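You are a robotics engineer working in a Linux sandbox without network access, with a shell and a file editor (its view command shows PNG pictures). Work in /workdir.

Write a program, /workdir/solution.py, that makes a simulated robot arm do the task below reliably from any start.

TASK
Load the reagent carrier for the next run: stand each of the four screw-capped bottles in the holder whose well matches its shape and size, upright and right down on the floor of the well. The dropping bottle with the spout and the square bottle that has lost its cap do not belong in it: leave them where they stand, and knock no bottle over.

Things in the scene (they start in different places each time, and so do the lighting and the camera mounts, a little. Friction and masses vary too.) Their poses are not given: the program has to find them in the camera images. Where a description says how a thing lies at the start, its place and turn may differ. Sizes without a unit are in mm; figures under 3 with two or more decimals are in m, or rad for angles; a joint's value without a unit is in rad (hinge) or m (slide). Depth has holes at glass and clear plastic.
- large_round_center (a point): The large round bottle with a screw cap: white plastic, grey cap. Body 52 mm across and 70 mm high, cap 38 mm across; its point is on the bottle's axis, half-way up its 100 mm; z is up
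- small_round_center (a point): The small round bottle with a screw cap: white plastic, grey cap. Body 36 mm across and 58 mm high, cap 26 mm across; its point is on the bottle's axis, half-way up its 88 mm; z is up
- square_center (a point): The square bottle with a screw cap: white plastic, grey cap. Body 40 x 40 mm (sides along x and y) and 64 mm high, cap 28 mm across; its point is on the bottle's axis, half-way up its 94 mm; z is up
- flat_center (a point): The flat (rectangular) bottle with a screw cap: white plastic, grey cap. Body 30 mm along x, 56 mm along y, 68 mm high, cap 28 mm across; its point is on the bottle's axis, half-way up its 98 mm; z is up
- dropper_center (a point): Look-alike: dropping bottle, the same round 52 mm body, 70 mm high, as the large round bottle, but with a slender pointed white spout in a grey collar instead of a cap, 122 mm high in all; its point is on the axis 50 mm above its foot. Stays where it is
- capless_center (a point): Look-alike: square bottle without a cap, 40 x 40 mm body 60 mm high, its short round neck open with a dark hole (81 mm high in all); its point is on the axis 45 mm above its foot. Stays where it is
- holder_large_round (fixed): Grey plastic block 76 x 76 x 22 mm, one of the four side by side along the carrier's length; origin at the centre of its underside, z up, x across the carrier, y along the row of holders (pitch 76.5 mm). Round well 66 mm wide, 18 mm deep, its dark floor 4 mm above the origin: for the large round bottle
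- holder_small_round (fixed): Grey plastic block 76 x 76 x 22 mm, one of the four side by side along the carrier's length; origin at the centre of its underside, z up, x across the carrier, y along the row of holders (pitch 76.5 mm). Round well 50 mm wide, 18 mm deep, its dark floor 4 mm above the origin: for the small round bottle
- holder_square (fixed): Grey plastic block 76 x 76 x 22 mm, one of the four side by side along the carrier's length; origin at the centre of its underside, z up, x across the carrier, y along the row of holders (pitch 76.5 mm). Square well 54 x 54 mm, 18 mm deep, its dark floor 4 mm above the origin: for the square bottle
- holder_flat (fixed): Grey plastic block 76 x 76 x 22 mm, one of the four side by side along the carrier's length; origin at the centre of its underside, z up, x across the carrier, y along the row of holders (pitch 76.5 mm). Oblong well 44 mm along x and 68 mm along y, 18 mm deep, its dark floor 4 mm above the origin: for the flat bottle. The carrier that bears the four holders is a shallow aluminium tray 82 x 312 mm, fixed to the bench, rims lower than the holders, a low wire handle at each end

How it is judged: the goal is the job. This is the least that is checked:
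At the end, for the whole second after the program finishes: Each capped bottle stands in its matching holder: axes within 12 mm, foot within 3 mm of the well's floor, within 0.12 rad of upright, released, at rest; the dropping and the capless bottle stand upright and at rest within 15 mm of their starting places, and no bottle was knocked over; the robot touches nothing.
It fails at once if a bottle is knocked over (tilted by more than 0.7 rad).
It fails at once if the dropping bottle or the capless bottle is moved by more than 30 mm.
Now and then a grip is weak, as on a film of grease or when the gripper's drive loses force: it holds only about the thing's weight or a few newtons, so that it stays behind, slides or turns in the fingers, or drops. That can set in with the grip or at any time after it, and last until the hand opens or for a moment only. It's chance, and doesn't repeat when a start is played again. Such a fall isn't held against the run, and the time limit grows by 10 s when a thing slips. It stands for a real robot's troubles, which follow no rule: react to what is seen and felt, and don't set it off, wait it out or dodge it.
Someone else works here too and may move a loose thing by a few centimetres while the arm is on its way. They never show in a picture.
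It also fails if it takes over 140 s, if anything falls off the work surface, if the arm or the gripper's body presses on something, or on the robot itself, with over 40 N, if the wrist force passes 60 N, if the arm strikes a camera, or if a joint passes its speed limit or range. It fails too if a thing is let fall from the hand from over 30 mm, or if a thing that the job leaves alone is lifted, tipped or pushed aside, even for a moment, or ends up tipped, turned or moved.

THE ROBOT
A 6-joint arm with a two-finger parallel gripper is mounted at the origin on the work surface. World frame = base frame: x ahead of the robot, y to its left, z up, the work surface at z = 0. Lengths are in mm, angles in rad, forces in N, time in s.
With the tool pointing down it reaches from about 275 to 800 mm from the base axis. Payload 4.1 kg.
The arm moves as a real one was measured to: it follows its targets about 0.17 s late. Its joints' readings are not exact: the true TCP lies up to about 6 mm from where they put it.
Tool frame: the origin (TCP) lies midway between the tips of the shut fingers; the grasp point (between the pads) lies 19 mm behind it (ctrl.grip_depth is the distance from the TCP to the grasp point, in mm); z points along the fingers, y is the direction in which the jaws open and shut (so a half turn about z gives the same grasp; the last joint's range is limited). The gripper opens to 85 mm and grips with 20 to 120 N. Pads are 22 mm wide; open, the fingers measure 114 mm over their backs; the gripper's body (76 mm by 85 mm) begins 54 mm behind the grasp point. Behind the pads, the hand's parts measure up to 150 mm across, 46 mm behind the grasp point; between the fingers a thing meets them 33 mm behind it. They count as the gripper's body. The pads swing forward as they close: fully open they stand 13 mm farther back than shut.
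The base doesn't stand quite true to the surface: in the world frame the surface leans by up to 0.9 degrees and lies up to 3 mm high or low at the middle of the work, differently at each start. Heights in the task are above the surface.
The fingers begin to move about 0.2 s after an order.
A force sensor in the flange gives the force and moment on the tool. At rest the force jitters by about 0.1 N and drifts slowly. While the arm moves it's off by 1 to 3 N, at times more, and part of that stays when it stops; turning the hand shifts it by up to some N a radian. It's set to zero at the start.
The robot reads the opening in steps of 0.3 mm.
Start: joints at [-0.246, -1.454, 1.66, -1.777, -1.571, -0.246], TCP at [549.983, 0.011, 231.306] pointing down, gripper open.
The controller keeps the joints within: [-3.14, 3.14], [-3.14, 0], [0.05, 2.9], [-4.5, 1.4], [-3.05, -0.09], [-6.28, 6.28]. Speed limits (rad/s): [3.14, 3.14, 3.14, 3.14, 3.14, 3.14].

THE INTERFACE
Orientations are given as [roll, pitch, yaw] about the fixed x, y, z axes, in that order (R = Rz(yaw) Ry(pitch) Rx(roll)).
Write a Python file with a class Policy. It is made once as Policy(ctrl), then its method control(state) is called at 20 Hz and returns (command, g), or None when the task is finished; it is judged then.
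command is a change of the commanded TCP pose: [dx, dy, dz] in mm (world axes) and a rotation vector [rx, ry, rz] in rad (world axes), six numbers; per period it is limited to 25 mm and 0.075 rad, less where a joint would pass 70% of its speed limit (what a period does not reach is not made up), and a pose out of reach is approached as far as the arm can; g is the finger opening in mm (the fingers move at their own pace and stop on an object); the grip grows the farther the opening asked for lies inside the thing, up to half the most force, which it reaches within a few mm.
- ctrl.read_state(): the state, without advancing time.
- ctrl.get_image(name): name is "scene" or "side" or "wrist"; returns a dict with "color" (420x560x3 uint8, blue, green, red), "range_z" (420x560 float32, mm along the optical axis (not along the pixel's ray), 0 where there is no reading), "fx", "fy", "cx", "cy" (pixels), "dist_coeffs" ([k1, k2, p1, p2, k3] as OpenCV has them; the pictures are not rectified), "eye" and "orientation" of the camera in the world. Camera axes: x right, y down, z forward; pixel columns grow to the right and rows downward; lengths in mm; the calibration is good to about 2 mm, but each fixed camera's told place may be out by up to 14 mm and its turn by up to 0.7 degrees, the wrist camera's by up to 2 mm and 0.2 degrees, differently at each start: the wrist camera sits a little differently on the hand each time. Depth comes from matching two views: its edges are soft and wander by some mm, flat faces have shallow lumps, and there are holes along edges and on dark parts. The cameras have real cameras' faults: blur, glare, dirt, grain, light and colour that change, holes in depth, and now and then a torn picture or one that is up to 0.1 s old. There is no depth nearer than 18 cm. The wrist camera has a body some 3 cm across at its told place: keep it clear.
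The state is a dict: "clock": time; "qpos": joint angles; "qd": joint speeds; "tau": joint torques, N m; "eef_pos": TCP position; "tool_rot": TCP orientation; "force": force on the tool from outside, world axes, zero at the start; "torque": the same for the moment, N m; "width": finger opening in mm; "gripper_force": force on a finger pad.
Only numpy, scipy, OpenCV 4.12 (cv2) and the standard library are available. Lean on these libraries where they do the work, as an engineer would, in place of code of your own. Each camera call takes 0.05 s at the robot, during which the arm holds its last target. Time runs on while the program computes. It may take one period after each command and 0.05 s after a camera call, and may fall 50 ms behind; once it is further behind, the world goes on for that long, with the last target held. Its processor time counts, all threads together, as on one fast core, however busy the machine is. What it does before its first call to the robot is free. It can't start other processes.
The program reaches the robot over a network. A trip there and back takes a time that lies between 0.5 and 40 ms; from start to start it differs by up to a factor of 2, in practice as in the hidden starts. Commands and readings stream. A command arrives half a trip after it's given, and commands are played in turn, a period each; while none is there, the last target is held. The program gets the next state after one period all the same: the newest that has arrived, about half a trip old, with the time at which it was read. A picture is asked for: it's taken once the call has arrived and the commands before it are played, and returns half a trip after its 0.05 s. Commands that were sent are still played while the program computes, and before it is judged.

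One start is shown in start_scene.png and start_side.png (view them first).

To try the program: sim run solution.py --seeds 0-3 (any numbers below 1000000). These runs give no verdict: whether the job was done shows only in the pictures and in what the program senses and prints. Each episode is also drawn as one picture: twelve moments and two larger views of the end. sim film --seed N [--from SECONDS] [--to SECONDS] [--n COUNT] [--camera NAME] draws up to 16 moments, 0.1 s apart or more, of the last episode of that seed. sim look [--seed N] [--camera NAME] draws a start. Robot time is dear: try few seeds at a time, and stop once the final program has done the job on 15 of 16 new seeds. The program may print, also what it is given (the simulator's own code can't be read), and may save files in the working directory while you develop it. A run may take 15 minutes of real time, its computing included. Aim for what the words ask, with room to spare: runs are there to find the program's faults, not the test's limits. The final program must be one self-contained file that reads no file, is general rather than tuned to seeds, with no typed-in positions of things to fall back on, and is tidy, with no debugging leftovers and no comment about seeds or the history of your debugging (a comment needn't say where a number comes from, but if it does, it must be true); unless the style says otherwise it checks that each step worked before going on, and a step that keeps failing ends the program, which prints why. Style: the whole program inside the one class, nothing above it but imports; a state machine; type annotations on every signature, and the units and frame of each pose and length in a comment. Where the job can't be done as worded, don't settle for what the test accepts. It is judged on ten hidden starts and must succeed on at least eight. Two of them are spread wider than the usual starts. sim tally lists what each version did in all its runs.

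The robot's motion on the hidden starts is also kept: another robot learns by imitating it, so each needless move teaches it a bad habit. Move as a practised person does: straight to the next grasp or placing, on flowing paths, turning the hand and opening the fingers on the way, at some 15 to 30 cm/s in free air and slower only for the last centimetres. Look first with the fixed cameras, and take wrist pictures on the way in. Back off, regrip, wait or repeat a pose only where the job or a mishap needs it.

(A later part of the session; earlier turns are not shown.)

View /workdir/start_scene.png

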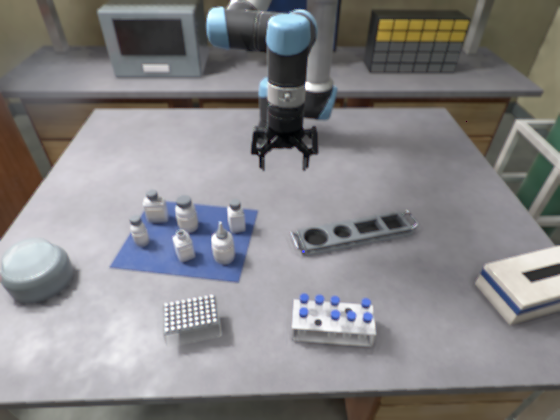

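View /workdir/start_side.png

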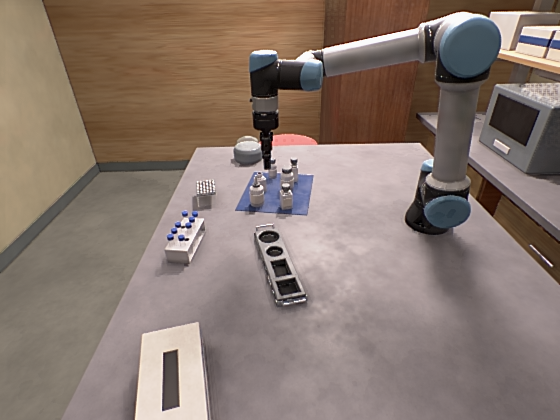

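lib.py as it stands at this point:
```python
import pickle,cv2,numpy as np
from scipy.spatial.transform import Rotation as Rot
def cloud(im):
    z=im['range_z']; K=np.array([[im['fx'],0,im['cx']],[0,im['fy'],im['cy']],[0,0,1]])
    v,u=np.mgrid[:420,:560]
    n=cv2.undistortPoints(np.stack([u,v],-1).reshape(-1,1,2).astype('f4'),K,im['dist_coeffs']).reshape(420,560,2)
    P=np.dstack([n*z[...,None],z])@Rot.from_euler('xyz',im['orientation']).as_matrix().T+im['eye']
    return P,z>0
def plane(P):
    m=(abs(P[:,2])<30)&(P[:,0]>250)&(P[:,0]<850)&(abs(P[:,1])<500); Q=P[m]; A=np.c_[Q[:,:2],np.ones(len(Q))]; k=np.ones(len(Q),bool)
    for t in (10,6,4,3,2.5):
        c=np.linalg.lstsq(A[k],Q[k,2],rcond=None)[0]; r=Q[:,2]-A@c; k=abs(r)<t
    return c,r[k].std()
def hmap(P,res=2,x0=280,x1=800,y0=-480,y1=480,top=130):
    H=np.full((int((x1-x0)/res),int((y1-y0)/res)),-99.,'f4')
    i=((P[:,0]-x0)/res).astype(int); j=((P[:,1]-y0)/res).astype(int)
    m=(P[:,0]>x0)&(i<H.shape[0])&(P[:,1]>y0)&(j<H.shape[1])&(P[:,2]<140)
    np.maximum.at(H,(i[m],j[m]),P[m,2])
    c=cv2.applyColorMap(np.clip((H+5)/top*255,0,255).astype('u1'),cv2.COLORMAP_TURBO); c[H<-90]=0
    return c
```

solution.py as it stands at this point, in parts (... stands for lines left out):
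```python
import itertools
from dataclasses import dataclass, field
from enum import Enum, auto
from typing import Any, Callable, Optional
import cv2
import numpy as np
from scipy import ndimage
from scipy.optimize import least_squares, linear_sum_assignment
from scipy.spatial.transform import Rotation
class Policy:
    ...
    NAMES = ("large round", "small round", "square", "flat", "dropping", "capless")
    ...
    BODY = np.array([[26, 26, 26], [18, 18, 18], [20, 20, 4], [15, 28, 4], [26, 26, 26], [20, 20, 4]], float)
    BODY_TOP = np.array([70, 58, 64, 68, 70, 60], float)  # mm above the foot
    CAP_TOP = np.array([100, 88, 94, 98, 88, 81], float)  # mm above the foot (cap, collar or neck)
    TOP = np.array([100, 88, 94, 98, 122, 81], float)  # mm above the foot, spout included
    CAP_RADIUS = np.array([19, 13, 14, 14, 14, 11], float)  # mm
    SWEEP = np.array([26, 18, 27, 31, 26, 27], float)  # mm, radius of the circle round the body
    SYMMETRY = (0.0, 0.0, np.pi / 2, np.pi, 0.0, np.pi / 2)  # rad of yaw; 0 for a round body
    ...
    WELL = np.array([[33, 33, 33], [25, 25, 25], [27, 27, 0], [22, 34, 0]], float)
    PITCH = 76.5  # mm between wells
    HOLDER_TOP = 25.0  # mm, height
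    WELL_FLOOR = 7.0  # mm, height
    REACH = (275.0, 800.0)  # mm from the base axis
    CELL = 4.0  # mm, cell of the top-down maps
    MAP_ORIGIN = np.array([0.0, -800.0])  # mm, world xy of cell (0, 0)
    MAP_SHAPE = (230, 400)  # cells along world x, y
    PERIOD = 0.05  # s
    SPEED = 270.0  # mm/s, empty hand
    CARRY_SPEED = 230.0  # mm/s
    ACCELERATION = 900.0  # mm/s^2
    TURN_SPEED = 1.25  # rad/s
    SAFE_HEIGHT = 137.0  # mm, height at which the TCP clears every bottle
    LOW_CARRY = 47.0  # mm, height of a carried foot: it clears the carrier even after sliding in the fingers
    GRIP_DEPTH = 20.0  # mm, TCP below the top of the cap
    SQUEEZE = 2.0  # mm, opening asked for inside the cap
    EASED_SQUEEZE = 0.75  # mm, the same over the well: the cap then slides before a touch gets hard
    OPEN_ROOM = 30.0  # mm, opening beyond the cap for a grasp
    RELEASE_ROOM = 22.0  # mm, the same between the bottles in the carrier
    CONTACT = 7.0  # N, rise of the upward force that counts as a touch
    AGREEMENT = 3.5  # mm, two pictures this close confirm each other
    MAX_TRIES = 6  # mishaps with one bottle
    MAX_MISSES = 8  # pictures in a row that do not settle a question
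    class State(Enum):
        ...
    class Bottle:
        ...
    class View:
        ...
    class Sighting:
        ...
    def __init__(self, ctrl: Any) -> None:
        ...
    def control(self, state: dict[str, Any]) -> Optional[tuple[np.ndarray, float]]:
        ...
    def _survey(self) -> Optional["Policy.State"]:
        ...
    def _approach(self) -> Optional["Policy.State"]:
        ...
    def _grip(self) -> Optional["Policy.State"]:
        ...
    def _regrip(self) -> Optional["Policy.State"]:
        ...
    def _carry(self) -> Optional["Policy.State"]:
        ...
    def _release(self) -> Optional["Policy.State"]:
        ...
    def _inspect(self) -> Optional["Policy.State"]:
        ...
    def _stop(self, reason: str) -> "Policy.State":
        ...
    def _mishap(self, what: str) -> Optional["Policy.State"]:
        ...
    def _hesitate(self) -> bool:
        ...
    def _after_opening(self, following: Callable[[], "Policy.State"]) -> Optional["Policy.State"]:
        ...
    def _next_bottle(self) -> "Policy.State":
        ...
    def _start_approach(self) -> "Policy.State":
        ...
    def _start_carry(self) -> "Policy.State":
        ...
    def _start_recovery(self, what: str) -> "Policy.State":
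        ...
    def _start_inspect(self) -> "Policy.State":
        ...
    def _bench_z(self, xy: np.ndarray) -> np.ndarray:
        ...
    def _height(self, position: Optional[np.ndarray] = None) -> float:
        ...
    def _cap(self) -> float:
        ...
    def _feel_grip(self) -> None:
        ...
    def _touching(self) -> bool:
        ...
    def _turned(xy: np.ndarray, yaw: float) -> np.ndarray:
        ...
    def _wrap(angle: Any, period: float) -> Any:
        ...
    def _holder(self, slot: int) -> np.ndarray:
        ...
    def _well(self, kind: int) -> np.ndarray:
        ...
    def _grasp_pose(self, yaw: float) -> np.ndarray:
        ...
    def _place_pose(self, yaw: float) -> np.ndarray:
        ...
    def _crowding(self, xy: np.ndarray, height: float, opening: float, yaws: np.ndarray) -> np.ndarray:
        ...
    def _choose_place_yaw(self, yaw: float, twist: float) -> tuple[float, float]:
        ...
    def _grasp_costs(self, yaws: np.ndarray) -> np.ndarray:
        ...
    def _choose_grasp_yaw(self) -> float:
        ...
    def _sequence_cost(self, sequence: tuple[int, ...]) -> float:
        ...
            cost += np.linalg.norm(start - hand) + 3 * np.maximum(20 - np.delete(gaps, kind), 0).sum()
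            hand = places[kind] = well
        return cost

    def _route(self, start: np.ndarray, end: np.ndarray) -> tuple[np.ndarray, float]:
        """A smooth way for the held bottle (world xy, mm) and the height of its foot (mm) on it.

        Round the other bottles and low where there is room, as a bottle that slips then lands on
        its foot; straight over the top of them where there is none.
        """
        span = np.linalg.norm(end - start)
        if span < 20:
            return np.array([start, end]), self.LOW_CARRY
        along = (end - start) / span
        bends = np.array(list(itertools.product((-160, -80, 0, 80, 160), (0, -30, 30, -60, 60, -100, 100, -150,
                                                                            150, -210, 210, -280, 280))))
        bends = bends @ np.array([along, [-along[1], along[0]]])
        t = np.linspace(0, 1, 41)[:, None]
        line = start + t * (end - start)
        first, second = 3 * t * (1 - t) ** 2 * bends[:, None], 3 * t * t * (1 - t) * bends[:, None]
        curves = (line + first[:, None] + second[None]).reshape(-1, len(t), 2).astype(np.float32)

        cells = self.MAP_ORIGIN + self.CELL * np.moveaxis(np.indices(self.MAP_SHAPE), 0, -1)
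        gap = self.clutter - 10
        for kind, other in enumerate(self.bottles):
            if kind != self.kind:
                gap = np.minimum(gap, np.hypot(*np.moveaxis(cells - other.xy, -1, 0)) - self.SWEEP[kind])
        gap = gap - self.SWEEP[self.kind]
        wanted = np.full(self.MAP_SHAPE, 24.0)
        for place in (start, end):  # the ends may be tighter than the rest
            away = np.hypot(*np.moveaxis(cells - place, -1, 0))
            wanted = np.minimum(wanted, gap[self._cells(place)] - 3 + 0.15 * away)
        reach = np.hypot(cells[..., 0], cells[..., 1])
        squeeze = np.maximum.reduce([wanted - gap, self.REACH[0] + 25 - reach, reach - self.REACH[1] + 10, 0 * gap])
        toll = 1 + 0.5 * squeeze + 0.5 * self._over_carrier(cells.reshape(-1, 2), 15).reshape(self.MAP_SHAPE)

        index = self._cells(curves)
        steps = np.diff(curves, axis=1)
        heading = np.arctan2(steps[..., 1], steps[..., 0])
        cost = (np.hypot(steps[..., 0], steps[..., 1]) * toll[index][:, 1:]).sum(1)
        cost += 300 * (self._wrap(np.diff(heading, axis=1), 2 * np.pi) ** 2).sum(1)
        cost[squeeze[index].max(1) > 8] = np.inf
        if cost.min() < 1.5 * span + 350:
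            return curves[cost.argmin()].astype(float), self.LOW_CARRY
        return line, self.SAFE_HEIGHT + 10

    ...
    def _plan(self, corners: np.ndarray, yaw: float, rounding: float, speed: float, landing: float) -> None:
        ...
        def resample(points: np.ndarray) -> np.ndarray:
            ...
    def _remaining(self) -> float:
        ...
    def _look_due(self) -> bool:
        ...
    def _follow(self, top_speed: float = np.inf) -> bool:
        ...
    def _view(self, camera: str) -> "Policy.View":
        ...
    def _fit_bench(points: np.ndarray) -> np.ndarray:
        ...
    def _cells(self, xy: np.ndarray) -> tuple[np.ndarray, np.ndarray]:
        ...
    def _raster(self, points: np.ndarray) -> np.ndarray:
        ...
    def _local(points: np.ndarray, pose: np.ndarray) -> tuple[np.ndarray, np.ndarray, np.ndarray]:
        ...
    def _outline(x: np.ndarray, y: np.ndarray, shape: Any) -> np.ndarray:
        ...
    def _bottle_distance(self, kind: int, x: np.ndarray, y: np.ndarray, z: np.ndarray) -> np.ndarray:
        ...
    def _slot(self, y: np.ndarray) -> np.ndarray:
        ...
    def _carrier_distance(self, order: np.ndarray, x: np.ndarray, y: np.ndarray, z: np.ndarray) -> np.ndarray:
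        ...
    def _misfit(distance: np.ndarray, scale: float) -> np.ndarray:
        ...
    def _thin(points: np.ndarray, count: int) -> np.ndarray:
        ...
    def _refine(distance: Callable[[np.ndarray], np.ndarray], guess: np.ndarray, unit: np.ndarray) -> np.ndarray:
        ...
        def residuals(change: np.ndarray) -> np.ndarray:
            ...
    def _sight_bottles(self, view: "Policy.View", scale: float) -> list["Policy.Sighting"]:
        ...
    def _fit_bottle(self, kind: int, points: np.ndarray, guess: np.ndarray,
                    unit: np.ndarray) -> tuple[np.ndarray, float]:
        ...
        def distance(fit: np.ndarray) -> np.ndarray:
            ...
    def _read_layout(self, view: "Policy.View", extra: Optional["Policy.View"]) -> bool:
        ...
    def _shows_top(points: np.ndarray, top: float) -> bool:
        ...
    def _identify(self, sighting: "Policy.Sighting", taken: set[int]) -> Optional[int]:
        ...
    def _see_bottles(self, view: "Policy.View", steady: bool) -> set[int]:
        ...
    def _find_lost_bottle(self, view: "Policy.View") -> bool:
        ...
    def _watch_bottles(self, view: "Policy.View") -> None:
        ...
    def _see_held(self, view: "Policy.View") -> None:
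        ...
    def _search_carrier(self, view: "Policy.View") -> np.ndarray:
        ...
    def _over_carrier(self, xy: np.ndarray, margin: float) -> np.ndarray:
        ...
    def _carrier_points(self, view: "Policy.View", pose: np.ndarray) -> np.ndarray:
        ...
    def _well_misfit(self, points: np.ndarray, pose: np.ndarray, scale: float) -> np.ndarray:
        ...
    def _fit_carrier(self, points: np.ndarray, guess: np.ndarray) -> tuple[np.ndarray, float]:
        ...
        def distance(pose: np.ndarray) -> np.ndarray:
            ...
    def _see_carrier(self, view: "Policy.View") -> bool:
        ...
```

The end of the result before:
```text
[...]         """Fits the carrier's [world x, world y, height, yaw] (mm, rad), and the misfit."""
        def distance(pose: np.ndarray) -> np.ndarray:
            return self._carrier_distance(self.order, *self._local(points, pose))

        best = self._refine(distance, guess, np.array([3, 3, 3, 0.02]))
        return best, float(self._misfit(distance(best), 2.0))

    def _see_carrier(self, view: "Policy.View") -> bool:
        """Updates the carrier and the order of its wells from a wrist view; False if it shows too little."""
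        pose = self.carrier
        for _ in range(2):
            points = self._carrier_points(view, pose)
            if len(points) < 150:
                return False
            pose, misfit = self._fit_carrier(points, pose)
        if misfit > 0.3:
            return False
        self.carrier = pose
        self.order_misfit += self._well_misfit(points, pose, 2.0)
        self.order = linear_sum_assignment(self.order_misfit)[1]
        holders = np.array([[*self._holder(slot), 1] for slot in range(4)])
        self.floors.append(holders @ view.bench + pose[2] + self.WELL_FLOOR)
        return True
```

```bash
cd /workdir; python3 - <<'E'
import re,glob,numpy as np
J=[]
for f in sorted(glob.glob('runs/*.txt')):
    C=np.array([list(map(float,m.split())) for m in re.findall(r"carrier True \[(.*?)\]",open(f).read())])
    J+=list(np.linalg.norm(C[:,:2]-np.median(C[:,:2],axis=0),axis=1))
print(len(J),np.sort(J)[-6:].round(1), sum(open(f).read().count('carrier False') for f in glob.glob('runs/*.txt')))
from lib import *
from solution import Policy
class C:
    def get_image(s,n): return s.d[n]
c=C(); c.d=pickle.load(open('data/g5.pkl','rb')); p=Policy(c); p._read_layout(p._view('scene'),None)
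print([round(np.linalg.norm(p._turned(b.xy,-.6)+[60,300])) for b in p.bottles])
s=open('solution.py').read()
a='''        Round the other bottles and low where there is room, as a bottle that slips then lands on
        its foot; straight over the top of them where there is none.'''
assert a in s
s=s.replace(a,'''        Round the other bottles and low where there is room, so that a dropped bottle has only a short
        way to fall and nothing under it; straight over the top of them where there is none.''').replace("short\n        way to fall and nothing under it;","short\n        way to fall;")
open('solution.py','w').write(s)
E
sim run solution.py --seeds 1000-1007 | grep -v -E "printed:" | sed 's/(forces.*limit)//'
```

```text
421 [2.6 2.7 2.8 2.9 3.2 3.3] 3
[771, 678, 742, 586, 647, 833]
seed 1000: ran (30.13 s, 0.17 s of it while the program computed)
  peaks : {'wrist_N': 3.18, 'joint_speed': 0.23}
    The square bottle: it slipped from the fingers.
    All four bottles stand in their wells.
seed 1001: ran (31.45 s, 0.17 s of it while the program computed)
  peaks : {'wrist_N': 3.85, 'joint_speed': 0.45}
    The flat bottle: it slipped from the fingers.
    The square bottle: it slipped from the fingers.
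    All four bottles stand in their wells.
seed 1002: ran (28.77 s, 0.17 s of it while the program computed)
  peaks : {'wrist_N': 2.27, 'joint_speed': 0.31}
    All four bottles stand in their wells.
seed 1003: ran (26.64 s, 0.17 s of it while the program computed)
  peaks : {'wrist_N': 3.11, 'joint_speed': 0.41}
    All four bottles stand in their wells.
seed 1004: ran (27.09 s, 0.14 s of it while the program computed)
  peaks : {'wrist_N': 3.3, 'joint_speed': 0.38}
    All four bottles stand in their wells.
seed 1005: ran (28.43 s, 0.15 s of it while the program computed)
  peaks : {'wrist_N': 3.71, 'joint_speed': 0.33}
    All four bottles stand in their wells.
seed 1006: ran (27.17 s, 0.16 s of it while the program computed)
  peaks : {'wrist_N': 3.74, 'joint_speed': 0.34}
    All four bottles stand in their wells.
seed 1007: ran (27.82 s, 0.16 s of it while the program computed)
  peaks : {'wrist_N': 3.0, 'joint_speed': 0.33}
    All four bottles stand in their wells.
seed 1000 drawn, picture: /workdir/pics/film_63_1000.png
seed 1001 drawn, picture: /workdir/pics/film_63_1001.png
seed 1002 drawn, picture: /workdir/pics/film_63_1002.png
seed 1003 drawn, picture: /workdir/pics/film_63_1003.png
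seed 1004 drawn, picture: /workdir/pics/film_63_1004.png
seed 1005 drawn, picture: /workdir/pics/film_63_1005.png
seed 1006 drawn, picture: /workdir/pics/film_63_1006.png
seed 1007 drawn, picture: /workdir/pics/film_63_1007.png
8 run
```

```bash
cd /workdir; sim run solution.py --seeds 1008-1015 | grep -v -E "printed:|drawn" | sed 's/(forces.*limit)//'; python3 - <<'E'
import cv2,glob,numpy as np
T=[]
for s in range(1000,1016):
    im=cv2.imread(glob.glob(f'pics/film_*_{s}.png')[0])
    a=cv2.resize(im[450+50:675-30,900+20:1200-20],(480,268),interpolation=cv2.INTER_CUBIC); b=cv2.resize(im[675:,:600],(240,180)); c=cv2.resize(im[675+110:675+365,600+130:600+470],(240,180))
    t=np.vstack([a,np.hstack([b,c])]); cv2.putText(t,str(s),(5,22),0,.8,(0,0,255),2); T.append(t)
cv2.imwrite('o.png',np.vstack([np.hstack(T[i:i+4]) for i in range(0,16,4)]))
E
sim tally
```

View /workdir/o.png

```text
seed 1008: ran (28.68 s, 0.17 s of it while the program computed)
  peaks : {'wrist_N': 3.0, 'joint_speed': 0.28}
    All four bottles stand in their wells.
seed 1009: ran (29.8 s, 0.17 s of it while the program computed)
  peaks : {'wrist_N': 3.19, 'joint_speed': 0.3}
    All four bottles stand in their wells.
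seed 1010: ran (28.77 s, 0.17 s of it while the program computed)
  peaks : {'wrist_N': 4.1, 'joint_speed': 0.22}
    All four bottles stand in their wells.
seed 1011: ran (28.69 s, 0.17 s of it while the program computed)
  peaks : {'wrist_N': 4.7, 'joint_speed': 0.29}
    The flat bottle: it slipped from the fingers.
    All four bottles stand in their wells.
seed 1012: ran (24.28 s, 0.16 s of it while the program computed)
  peaks : {'wrist_N': 3.29, 'joint_speed': 0.36}
    All four bottles stand in their wells.
seed 1013: ran (31.85 s, 0.16 s of it while the program computed)
  peaks : {'wrist_N': 2.6, 'joint_speed': 0.48}
    The large round bottle: it slipped from the fingers.
    All four bottles stand in their wells.
seed 1014: ran (28.48 s, 0.15 s of it while the program computed)
  peaks : {'wrist_N': 3.3, 'joint_speed': 0.27}
    All four bottles stand in their wells.
seed 1015: ran (29.02 s, 0.16 s of it while the program computed)
  peaks : {'wrist_N': 4.28, 'joint_speed': 0.39}
    All four bottles stand in their wells.
8 run
version 1, grab.py: 14 runs, on seeds 0-13; peak wrist force 0 N, highest fall 0 mm, largest shift of a thing to be left alone 0 mm
version 2, exp.py: 3 runs, on seeds 0-2; peak wrist force 63 N, highest fall 0 mm, largest shift of a thing to be left alone 0 mm
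version 3, dbg.py: 2 runs, on seeds 0-1; peak wrist force 32 N, highest fall 0 mm, largest shift of a thing to be left alone 0 mm
version 4, dbg.py: 20 runs, on seeds 2-21; peak wrist force 18 N, highest fall 0 mm, largest shift of a thing to be left alone 0 mm
version 5, inj.py: 4 runs, on seeds 22-25; peak wrist force 49 N, highest fall 14 mm, largest shift of a thing to be left alone 0 mm
version 6, inj.py: 4 runs, on seeds 26-29; peak wrist force 28 N, highest fall 19 mm, largest shift of a thing to be left alone 0 mm
version 7, drop.py: 6 runs, on seeds 25-30; peak wrist force 3 N, highest fall 19 mm, largest shift of a thing to be left alone 0 mm
version 8, inj.py: 2 runs, on seeds 31-32; peak wrist force 34 N, highest fall 7 mm, largest shift of a thing to be left alone 0 mm
version 9, solution.py as it stands: 16 runs, on seeds 1000-1015; peak wrist force 5 N, highest fall 0 mm, largest shift of a thing to be left alone 0 mm
```

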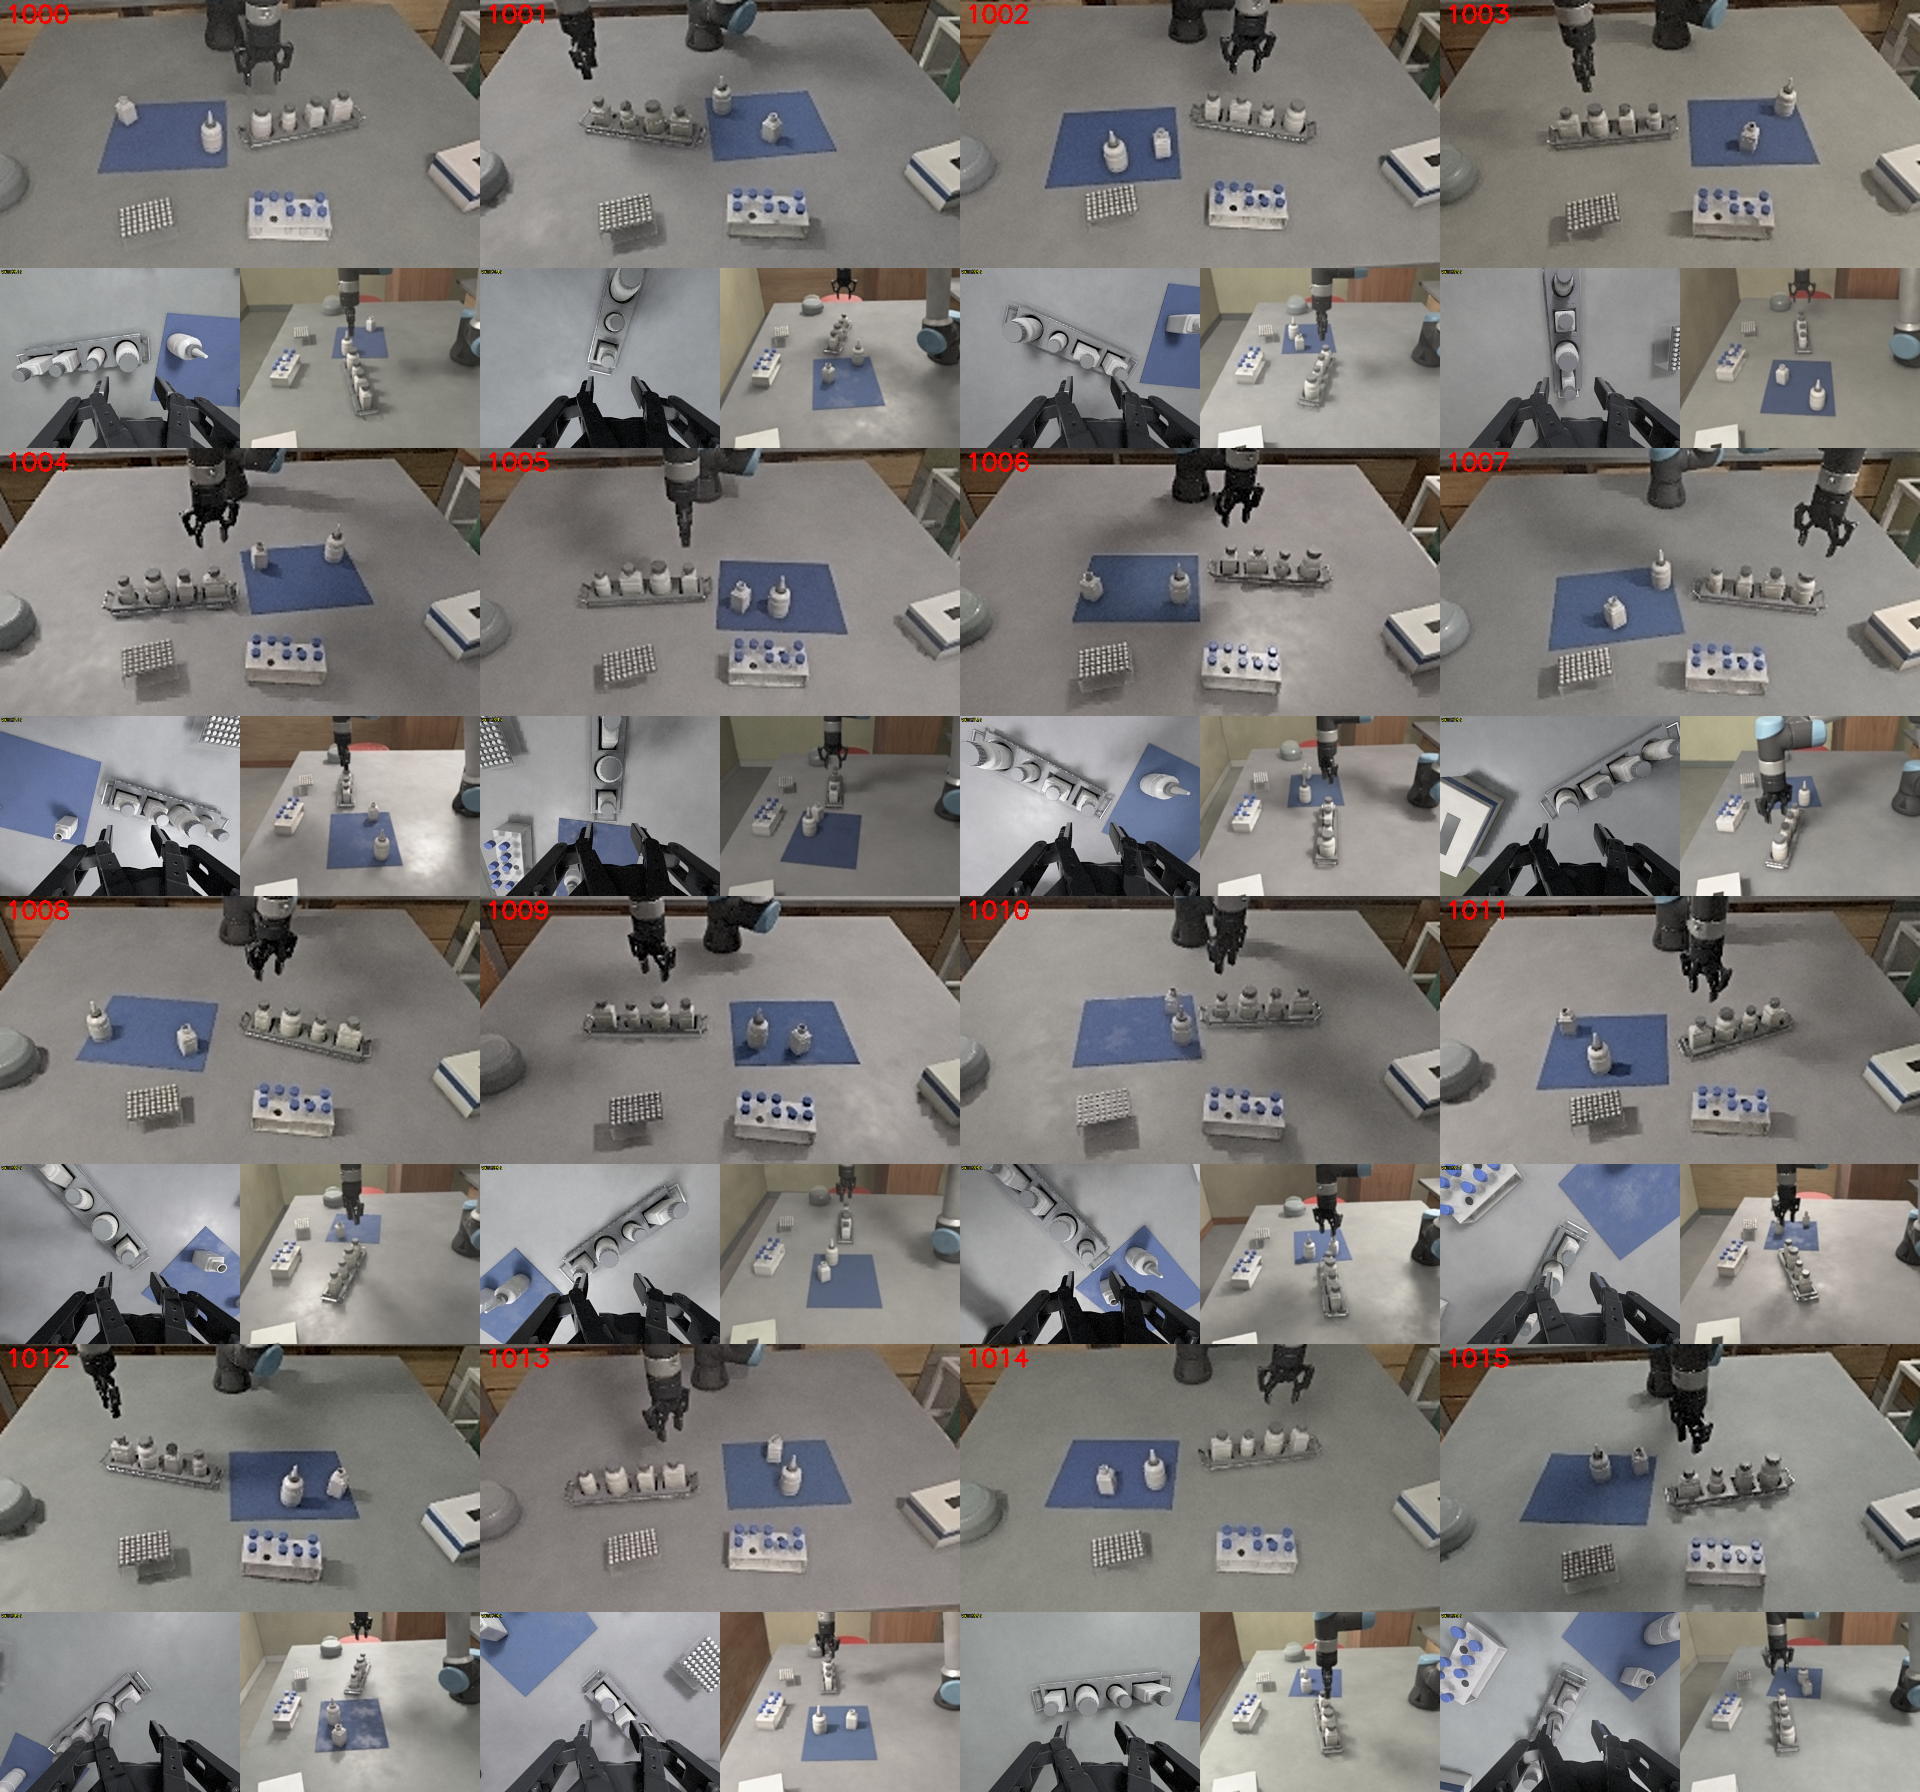

